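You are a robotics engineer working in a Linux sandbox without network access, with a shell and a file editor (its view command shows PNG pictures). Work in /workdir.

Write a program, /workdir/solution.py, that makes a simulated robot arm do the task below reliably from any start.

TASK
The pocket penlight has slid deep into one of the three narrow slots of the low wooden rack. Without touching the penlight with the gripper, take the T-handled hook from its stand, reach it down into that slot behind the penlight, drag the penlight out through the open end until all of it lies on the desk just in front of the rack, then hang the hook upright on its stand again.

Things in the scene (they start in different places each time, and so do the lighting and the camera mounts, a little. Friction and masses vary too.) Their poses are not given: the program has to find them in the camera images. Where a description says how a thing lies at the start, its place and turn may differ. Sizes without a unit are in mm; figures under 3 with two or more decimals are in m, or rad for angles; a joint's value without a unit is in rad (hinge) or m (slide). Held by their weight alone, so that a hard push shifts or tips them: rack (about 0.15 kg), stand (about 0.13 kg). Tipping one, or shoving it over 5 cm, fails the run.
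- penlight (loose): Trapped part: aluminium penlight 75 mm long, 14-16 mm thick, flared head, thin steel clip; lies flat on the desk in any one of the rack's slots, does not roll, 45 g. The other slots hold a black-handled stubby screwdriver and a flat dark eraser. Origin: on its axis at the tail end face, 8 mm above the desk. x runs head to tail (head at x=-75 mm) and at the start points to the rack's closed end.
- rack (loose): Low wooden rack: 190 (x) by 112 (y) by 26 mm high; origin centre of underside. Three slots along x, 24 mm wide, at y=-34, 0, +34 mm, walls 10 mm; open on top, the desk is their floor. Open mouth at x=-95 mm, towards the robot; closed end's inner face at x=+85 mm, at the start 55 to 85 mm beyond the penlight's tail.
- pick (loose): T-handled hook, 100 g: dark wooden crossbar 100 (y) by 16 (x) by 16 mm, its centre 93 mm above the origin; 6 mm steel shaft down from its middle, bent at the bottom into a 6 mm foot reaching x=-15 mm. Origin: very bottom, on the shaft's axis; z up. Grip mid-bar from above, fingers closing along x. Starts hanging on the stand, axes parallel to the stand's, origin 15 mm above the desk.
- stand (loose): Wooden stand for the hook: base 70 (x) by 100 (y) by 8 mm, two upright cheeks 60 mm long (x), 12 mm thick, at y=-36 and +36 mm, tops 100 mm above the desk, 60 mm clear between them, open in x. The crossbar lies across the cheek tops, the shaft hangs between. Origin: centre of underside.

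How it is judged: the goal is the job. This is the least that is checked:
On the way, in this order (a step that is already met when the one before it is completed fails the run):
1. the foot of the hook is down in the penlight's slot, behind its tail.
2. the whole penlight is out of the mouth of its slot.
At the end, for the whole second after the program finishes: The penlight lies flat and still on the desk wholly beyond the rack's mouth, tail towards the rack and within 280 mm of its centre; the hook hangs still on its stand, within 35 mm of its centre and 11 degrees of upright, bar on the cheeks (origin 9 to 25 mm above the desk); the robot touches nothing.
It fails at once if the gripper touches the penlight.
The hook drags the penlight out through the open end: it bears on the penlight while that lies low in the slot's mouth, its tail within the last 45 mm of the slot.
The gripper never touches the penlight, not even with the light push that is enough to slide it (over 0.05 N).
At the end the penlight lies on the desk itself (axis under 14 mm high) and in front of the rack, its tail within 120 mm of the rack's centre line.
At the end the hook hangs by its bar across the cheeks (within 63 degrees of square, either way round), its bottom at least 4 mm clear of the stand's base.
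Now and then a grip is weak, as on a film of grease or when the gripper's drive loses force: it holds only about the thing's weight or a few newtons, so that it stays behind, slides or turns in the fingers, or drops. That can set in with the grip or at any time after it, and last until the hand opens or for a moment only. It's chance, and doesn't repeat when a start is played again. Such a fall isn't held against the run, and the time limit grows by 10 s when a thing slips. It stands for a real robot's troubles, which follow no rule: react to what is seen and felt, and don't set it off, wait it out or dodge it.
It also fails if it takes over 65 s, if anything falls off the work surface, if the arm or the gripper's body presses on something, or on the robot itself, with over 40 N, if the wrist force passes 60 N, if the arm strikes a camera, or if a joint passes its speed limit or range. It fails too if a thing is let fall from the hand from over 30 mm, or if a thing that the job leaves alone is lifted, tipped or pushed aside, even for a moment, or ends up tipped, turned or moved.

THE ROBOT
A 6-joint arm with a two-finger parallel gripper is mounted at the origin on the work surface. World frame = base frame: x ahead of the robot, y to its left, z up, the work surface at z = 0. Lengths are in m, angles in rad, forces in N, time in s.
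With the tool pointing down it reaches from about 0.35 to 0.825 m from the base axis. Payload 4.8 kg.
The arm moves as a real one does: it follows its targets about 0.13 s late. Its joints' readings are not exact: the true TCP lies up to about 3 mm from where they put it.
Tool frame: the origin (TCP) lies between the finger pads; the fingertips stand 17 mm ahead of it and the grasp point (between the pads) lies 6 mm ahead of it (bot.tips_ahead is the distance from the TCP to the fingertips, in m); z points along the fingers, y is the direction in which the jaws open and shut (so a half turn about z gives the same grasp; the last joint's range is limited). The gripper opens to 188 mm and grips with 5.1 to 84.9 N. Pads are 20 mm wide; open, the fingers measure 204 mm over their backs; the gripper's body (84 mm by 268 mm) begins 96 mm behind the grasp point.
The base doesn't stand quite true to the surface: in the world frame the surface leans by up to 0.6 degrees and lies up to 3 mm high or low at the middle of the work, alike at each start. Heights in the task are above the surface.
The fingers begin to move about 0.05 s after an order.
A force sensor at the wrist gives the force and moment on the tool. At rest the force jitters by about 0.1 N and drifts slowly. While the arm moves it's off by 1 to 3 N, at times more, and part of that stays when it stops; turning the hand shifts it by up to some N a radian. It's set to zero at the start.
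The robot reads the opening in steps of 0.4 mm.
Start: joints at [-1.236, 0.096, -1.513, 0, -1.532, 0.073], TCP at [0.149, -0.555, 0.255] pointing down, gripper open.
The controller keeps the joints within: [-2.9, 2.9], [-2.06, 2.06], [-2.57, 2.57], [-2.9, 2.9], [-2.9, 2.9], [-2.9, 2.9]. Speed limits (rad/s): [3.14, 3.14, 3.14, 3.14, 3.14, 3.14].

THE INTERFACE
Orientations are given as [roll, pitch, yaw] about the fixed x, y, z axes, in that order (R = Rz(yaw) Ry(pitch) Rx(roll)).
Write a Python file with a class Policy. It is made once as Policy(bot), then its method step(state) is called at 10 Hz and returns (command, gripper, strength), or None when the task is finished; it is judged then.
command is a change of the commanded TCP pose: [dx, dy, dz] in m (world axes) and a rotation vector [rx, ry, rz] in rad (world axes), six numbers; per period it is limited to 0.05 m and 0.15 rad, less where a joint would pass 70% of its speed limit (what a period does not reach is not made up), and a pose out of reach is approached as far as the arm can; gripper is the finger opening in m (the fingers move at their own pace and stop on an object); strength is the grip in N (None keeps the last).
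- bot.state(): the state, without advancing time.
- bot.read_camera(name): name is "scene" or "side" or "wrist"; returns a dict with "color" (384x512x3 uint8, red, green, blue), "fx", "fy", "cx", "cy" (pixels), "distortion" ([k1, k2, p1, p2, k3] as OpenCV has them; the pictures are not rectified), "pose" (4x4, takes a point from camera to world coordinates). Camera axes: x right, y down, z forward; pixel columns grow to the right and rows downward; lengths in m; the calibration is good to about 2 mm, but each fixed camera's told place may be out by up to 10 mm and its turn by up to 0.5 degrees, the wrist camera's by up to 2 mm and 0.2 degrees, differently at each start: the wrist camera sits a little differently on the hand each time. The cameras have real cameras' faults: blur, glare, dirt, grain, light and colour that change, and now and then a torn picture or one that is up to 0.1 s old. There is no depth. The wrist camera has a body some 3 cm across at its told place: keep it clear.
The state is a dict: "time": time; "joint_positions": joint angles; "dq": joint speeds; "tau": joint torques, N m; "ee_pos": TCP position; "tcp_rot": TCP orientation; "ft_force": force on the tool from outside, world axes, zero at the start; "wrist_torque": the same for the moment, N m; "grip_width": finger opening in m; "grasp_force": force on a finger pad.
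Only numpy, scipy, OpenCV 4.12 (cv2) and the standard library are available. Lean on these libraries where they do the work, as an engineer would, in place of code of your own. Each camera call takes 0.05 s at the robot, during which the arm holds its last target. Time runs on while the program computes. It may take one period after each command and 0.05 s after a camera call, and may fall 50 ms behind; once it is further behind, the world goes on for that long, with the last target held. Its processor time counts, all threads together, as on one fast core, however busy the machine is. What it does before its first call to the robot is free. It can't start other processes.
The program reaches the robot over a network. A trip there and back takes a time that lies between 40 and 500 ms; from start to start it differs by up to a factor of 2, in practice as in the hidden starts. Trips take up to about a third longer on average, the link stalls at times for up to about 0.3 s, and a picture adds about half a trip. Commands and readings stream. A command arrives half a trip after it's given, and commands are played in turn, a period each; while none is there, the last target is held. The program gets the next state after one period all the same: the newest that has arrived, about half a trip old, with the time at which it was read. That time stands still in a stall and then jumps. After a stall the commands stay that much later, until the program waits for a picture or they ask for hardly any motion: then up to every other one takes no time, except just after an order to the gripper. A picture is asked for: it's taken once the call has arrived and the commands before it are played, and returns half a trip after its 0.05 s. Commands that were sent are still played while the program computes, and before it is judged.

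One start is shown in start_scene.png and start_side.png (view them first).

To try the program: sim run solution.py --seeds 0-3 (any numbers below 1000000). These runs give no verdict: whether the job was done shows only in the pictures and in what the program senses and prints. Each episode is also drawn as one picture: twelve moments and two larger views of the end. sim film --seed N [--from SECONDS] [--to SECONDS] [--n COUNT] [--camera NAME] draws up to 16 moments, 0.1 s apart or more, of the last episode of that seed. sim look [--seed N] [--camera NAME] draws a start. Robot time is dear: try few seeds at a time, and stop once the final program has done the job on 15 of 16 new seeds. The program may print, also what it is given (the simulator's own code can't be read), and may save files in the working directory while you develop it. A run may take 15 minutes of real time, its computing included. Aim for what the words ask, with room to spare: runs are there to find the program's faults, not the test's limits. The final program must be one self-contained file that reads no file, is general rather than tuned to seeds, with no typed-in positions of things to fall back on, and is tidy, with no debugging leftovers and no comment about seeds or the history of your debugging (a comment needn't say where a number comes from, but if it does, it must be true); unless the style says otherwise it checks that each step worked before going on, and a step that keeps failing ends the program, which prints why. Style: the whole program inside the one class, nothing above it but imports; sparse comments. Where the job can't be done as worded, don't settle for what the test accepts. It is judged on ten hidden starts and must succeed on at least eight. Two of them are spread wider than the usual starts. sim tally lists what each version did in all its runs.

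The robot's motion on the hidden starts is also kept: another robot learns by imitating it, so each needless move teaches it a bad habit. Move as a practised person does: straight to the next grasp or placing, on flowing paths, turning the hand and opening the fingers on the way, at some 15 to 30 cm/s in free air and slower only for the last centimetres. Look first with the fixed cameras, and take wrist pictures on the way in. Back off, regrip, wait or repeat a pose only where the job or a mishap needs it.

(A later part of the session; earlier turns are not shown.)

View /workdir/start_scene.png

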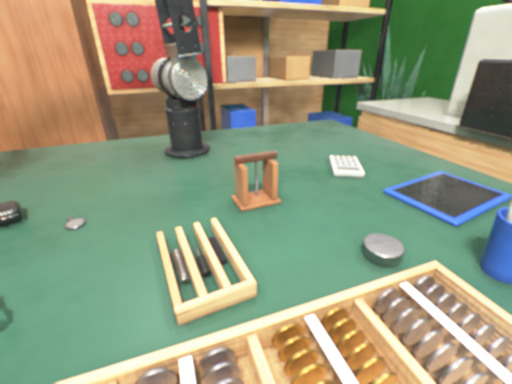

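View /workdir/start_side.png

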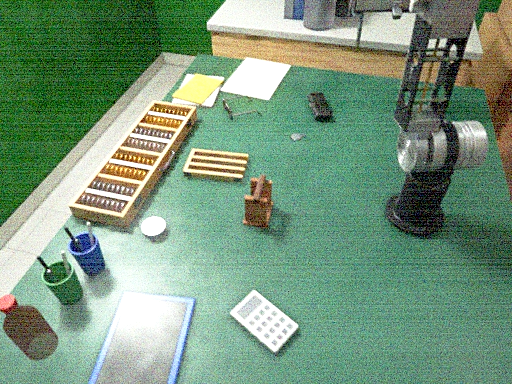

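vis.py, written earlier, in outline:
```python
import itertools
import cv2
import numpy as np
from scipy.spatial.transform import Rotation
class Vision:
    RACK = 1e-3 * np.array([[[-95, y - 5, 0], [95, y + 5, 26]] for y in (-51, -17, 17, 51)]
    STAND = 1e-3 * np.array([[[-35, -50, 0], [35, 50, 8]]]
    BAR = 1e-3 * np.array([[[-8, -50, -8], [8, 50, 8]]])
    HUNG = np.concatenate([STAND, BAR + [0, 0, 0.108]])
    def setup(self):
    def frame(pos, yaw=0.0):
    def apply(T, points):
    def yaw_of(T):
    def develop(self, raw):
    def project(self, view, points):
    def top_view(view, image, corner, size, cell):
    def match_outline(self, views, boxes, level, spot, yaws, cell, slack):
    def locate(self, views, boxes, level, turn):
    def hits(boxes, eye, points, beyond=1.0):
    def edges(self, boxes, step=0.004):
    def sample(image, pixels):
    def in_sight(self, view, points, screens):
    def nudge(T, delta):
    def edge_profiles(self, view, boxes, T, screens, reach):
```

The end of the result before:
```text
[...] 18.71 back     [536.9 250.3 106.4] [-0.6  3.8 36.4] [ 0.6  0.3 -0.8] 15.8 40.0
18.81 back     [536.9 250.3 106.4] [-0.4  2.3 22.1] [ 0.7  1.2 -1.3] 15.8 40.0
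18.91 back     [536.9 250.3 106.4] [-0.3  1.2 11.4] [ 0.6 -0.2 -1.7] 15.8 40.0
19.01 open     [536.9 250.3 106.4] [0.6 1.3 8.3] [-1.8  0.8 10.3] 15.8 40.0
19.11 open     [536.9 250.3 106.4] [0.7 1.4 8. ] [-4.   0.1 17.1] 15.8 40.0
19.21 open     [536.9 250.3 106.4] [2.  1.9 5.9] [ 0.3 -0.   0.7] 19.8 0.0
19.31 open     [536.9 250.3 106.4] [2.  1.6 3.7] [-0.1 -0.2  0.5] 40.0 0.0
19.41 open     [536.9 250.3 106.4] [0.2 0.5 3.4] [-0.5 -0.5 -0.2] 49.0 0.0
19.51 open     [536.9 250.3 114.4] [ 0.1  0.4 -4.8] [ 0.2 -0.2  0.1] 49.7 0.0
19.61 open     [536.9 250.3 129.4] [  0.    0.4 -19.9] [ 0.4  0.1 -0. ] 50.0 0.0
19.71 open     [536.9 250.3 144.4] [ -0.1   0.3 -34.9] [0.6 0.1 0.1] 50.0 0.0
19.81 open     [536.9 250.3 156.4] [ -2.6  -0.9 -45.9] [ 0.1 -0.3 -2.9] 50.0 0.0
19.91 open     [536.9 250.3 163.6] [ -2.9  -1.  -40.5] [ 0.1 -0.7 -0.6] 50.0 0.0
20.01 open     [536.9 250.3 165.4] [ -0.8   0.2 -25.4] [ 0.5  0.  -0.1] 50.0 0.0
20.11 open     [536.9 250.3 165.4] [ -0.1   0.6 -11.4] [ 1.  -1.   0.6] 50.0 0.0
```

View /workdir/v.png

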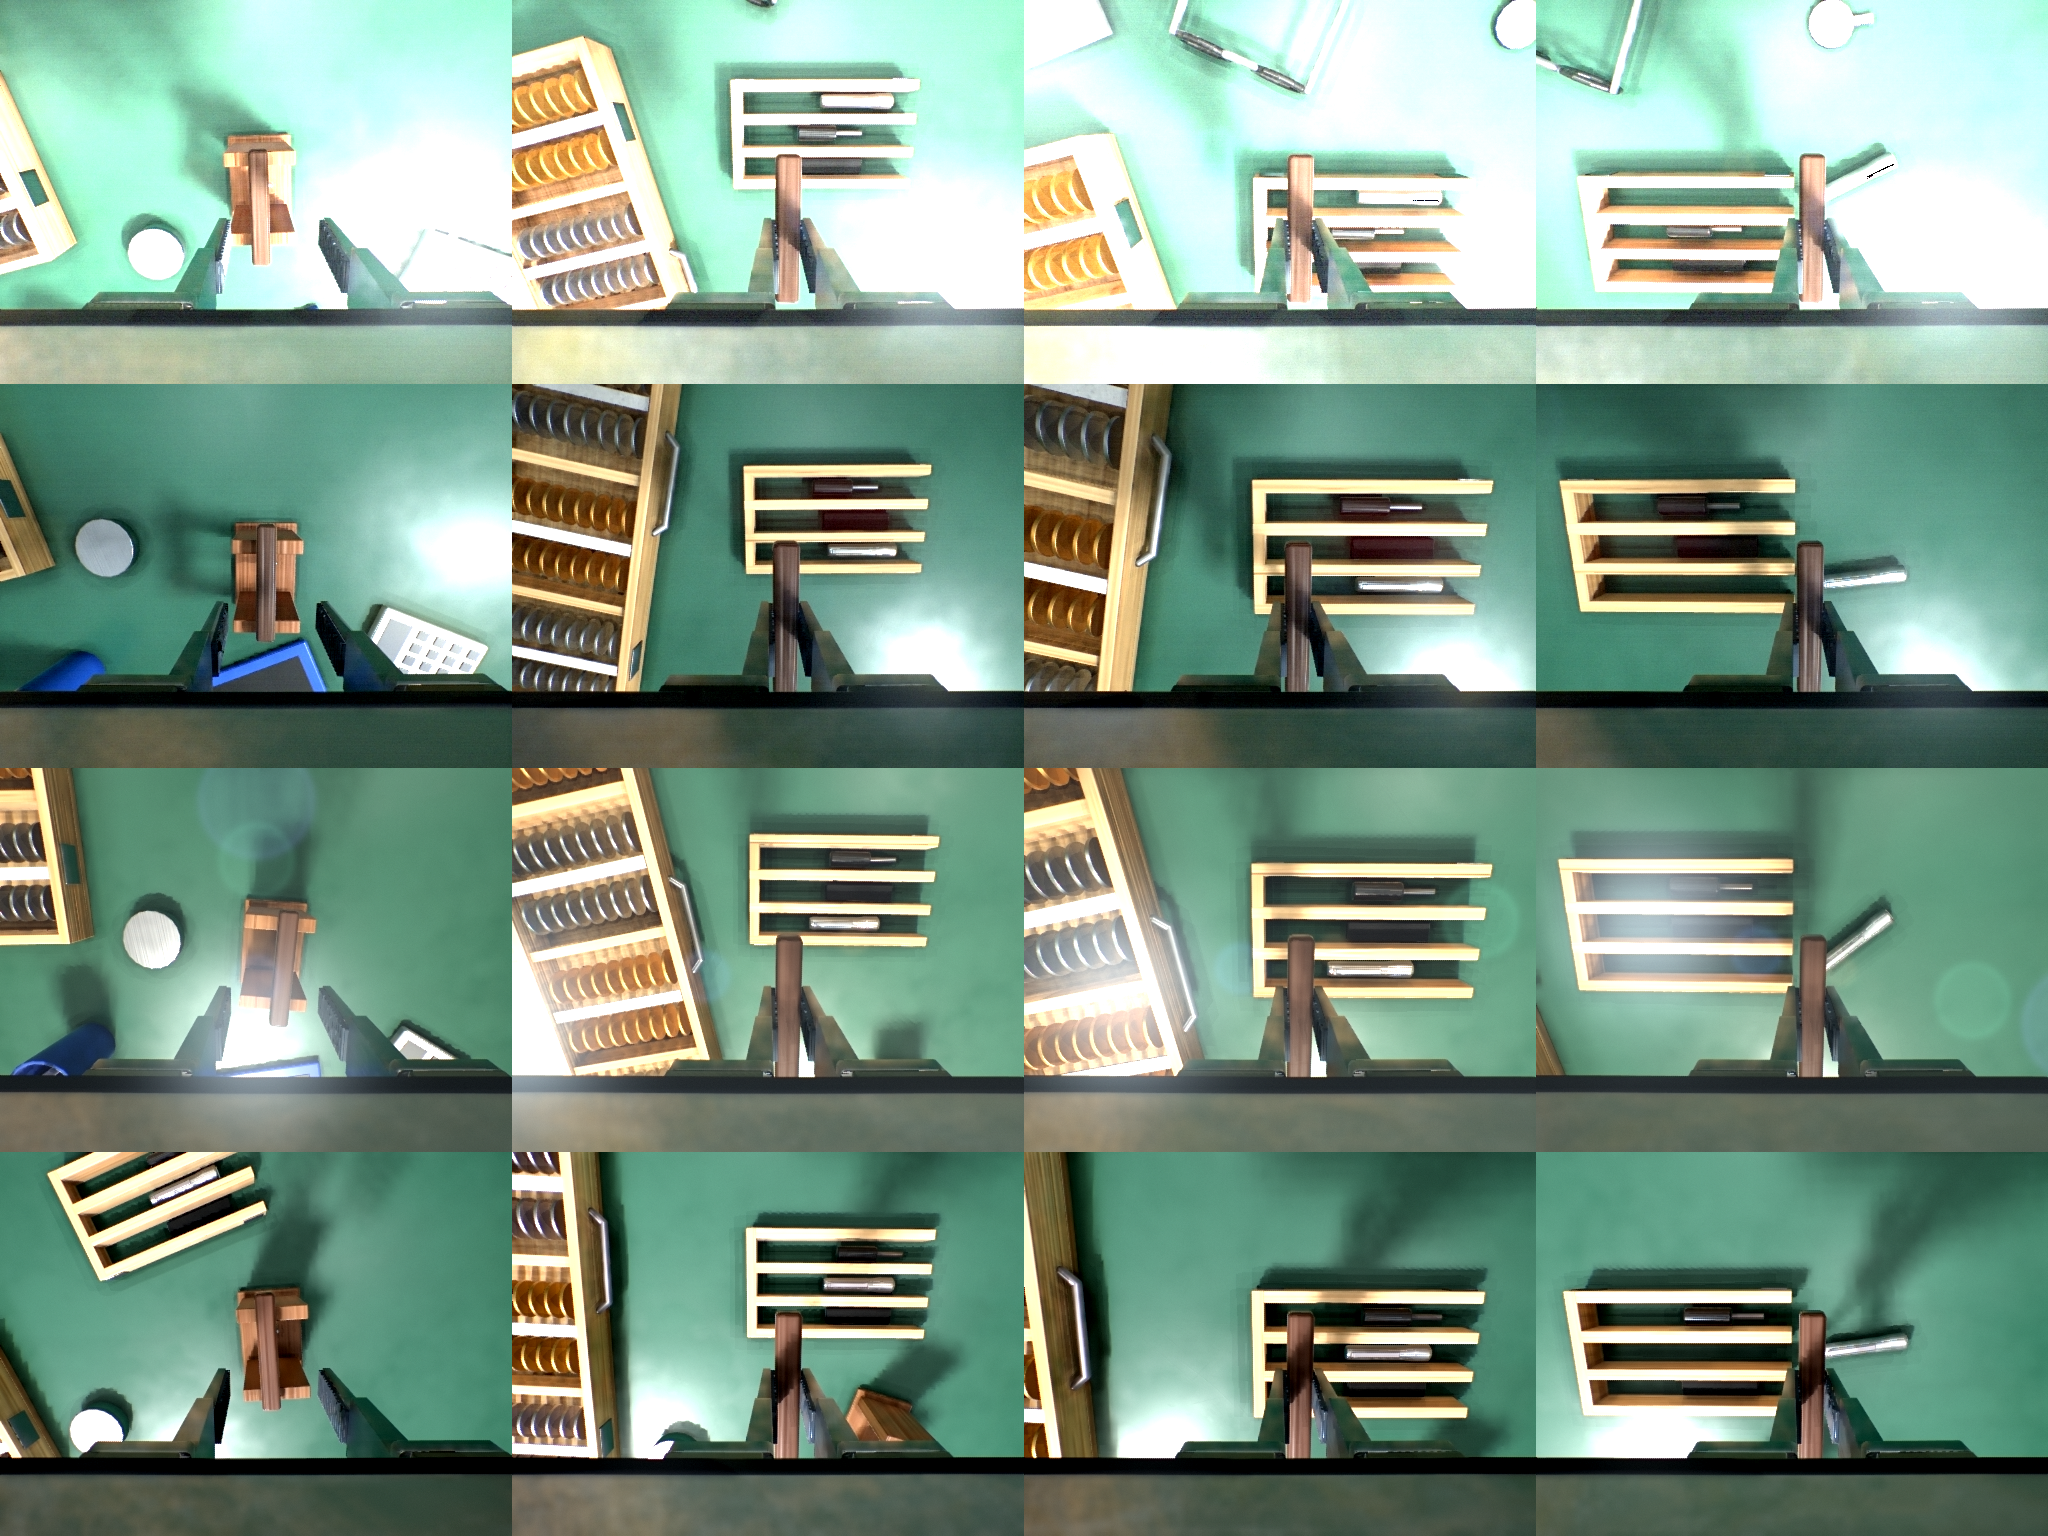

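```bash
cd /workdir; cat > t3.py <<'E'
import glob,pickle,cv2,numpy as np,time
from vis import *
np.set_printoptions(suppress=True,precision=1,linewidth=200)
V=Vision(); V.setup()
def draw(im,v,boxes,T,col,s=1):
    p,a=V.edges(boxes,0.003); eye=V.apply(np.linalg.inv(T),v['eye'])
    p=p[~V.hits(boxes+np.array([[2e-4]*3,[-2e-4]*3]),eye,p)]
    for u in V.project(v,V.apply(T,p)): cv2.circle(im,tuple(np.int32((u+.5)*s)),1,col,-1)
rows=[]
BODY=np.array([[[-.042,-.134,-.2],[.042,.134,-.09]]])
for f in ['7730613','7590690','7752526','7794150']:
    log,pics=pickle.load(open(glob.glob('data/r_*'+f+'.pkl')[0],'rb')); row=[]
    def H(st):
        T=V.frame(st['ee_pos']); T[:3,:3]=Rotation.from_euler('xyz',st['tcp_rot']).as_matrix(); return T
    cl=[l for l in log if l[3]=='close'][-1]
    print(f,'start',log[0][0]['ee_pos']*1e3,'bias',(cl[0]['ee_pos']-cl[1])*1e3,'rotbias mrad',1e3*Rotation.from_matrix(H(cl[0])[:3,:3]@cl[2].T).as_rotvec(),'gripz',cl[0]['ee_pos'][2]*1e3)
    for n,r,st,tag,pos in pics:
        if n!='wrist': continue
        w=V.develop(r); print('  ',tag,(np.linalg.inv(H(st))@w['pose'])[:3,3]*1e3,end=' ')
        if tag in('stand','stand0','end'): print(); continue
        G=H(st)@np.array([[0,1,0,0],[1,0,0,0],[0,0,-1,0],[0,0,0,1.]])
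        G=H(st)@np.array([[0,-1,0,0],[-1,0,0,0],[0,0,-1,0],[0,0,0,1.]])
        q,B=V.fit(w,V.BAR,G,[.003,.01,.01,.1,0,0],[(BODY,H(st))],search=[.003,.008,.012,0,0,0])
        D=np.linalg.inv(G)@B; print(round(q,2),D[:3,3]*1e3,np.degrees(Rotation.from_matrix(D[:3,:3]).as_rotvec()))
        im=cv2.resize(np.uint8(w['rgb'][:,:,::-1]),None,fx=3,fy=3,interpolation=cv2.INTER_CUBIC);
        if tag!='grip': draw(im,w,V.BAR,B,(255,0,0),3)
        row.append(im[420:950,670:980])
    rows.append(np.hstack(row))
cv2.imwrite('v.png',np.vstack(rows))
E
python3 t3.py; sim film --seed 2 --from 13 --to 16.5 --n 16 --camera wrist
```

View /workdir/v.png

```text
7730613 start [ 148.6 -556.   252.3] bias [0.4 0.7 3.5] rotbias mrad [-2.1  4.6  3.8] gripz 108.84103462794445
   stand0 [  78.7  -10.8 -186. ] 
   stand [  75.5  -11.8 -185.6] 
   grip [  75.4  -11.9 -185.5] 0.82 [ -1.6   1.4 -14.2] [-0.3  0.  -0. ]
   rack0 [  67.6   -5.7 -188.9] 0.44 [-3.1  2.9 24.4] [-1.6 -0.   0. ]
   rack1 [  75.9  -11.8 -185.5] 0.89 [ -1.3   0.4 -18.6] [ 5.  0. -0.]
   rack2 [  75.5  -11.8 -185.6] 0.91 [ -1.1   1.1 -17.8] [ 0.4 -0.  -0. ]
   in [  75.4  -11.9 -185.5] 0.85 [ -1.2  -0.1 -12.8] [ 6.3 -0.  -0. ]
   out [  75.4  -11.9 -185.6] 0.87 [ -1.2   0.9 -17.4] [ 4.4  0.  -0. ]
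   end [  75.4  -12.  -182.4] 
7590690 start [ 148.6 -556.   252.3] bias [0.5 0.9 3.5] rotbias mrad [-1.4  4.3  3.7] gripz 107.11018536647907
   stand0 [  76.7  -11.  -185.7] 
   stand [  75.5  -11.9 -185.6] 
   grip [  75.4  -11.9 -185.5] 0.91 [  0.7  -3.9 -11.5] [ 5.8 -0.   0. ]
   rack0 [  63.5   -9.  -189. ] 0.64 [-1.8  6.3 -8.2] [1.6 0.  0. ]
   rack1 [  75.9  -11.7 -185.6] 0.73 [ 0.4  0.5 -9.4] [ 6.5  0.  -0. ]
   rack2 [  76.9  -11.5 -185.7] 0.86 [ 0.7  0.7 -6.8] [-1.4 -0.  -0. ]
   in [  75.5  -11.9 -185.5] 0.89 [ 1.1  2.1 -5.3] [-0.5  0.   0. ]
   out [  75.4  -11.9 -185.6] 0.9 [  0.5   3.3 -15.1] [-2. -0. -0.]
   end [  75.3  -12.  -182.2] 
7752526 start [ 148.6 -556.   252.3] bias [0.7 0.5 4.6] rotbias mrad [-3.1  3.   4. ] gripz 107.43358796009635
   stand0 [  76.9  -10.5 -185.8] 
   stand [  75.4  -11.8 -185.6] 
   grip [  75.4  -11.9 -185.5] 0.71 [-1.7 -9.2 28.5] [ 5.5  0.  -0. ]
   rack0 [  66.5   -4.1 -190.4] 0.45 [ 1.1 -2.8 21.6] [ 1.4 -0.   0. ]
   rack1 [  75.9  -11.9 -185.6] 0.93 [-1.1  4.3 -8. ] [8. 0. 0.]
   rack2 [  75.5  -11.9 -185.5] 0.57 [-0.7 -7.1 -4.7] [ 3.4 -0.   0. ]
   in [  75.5  -11.9 -185.5] 0.84 [-1.1  7.  -8.2] [6.4 0.  0. ]
   out [  75.   -11.8 -185.7] 0.96 [ -1.6  10.2 -13. ] [-0.1 -0.   0. ]
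   end [  75.4  -12.  -182.6] 
7794150 start [ 148.6 -556.   252.3] bias [2.3 1.5 4.1] rotbias mrad [ 0.2 -0.7  3.8] gripz 109.49867281774786
   stand0 [  77.   -11.4 -185.8] 
   stand [  75.5  -11.8 -185.5] 
   grip [  75.4  -11.9 -185.5] 0.82 [ -1.2  -4.4 -16.6] [ 5.4  0.  -0. ]
   rack0 [  69.9   -3.5 -191. ] 0.45 [0.8 0.4 3.8] [ 2.2  0.  -0. ]
   rack1 [  75.7  -11.8 -185.5] 0.96 [ -0.6   4.  -12.1] [ 0.2  0.  -0. ]
   rack2 [  75.4  -11.8 -185.6] 0.92 [ -0.6   3.2 -12. ] [-2.9 -0.  -0. ]
   in [  75.5  -11.9 -185.5] 0.92 [-0.3  3.6 -7.7] [ 0.2 -0.   0. ]
   out [  75.4  -11.7 -185.6] 0.94 [-0.4  3.4 -7. ] [-0.2 -0.   0. ]
   end [  75.4  -11.9 -182.6] 
picture: /workdir/pics/part_0_2.png
```

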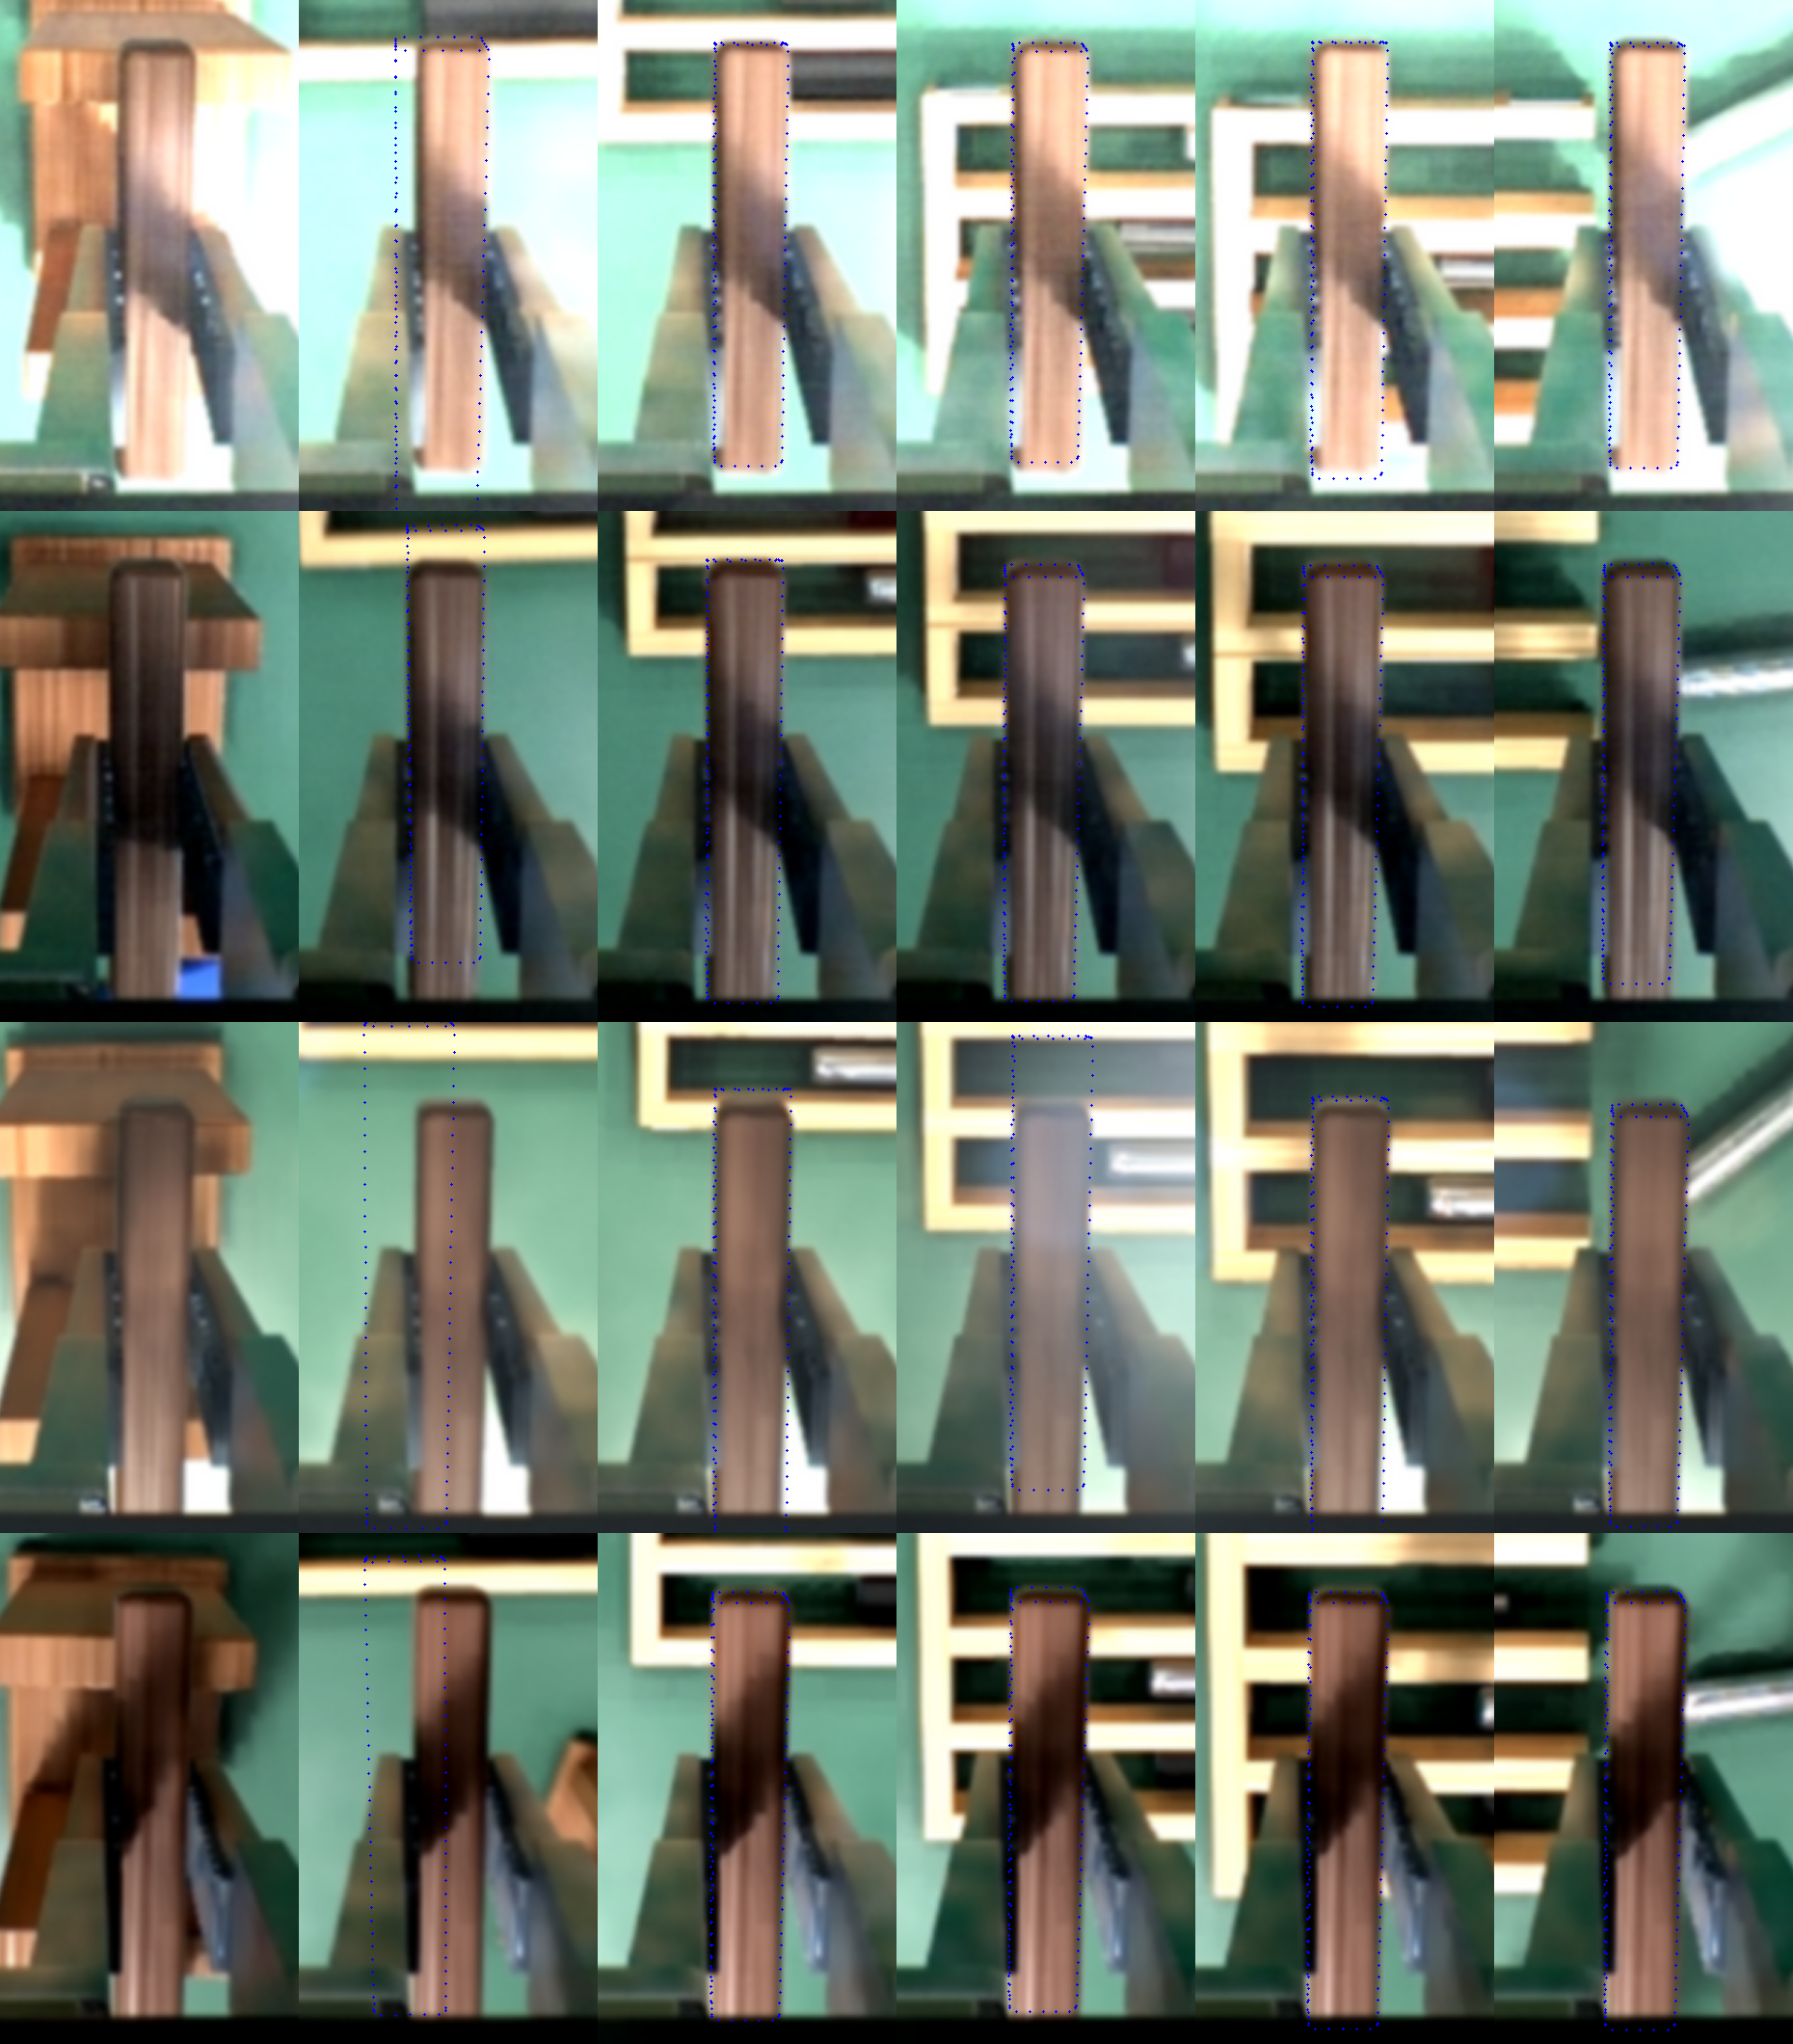

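```bash
cd /workdir; python3 - <<'E'
import pickle,cv2,numpy as np,glob
out=[]
for f in ['7730613','7590690','7752526','7794150']:
    log,pics=pickle.load(open(glob.glob('data/r_*'+f+'.pkl')[0],'rb'))
    out.append(np.hstack([cv2.resize(p[1]['color'][20:340,40:380,::-1],None,fx=1.6,fy=1.6,interpolation=cv2.INTER_CUBIC) for p in pics if p[0]=='scene' and p[3]]))
cv2.imwrite('v.png',np.vstack(out))
E
```

View /workdir/v.png

View /workdir/pics/part_0_2.png

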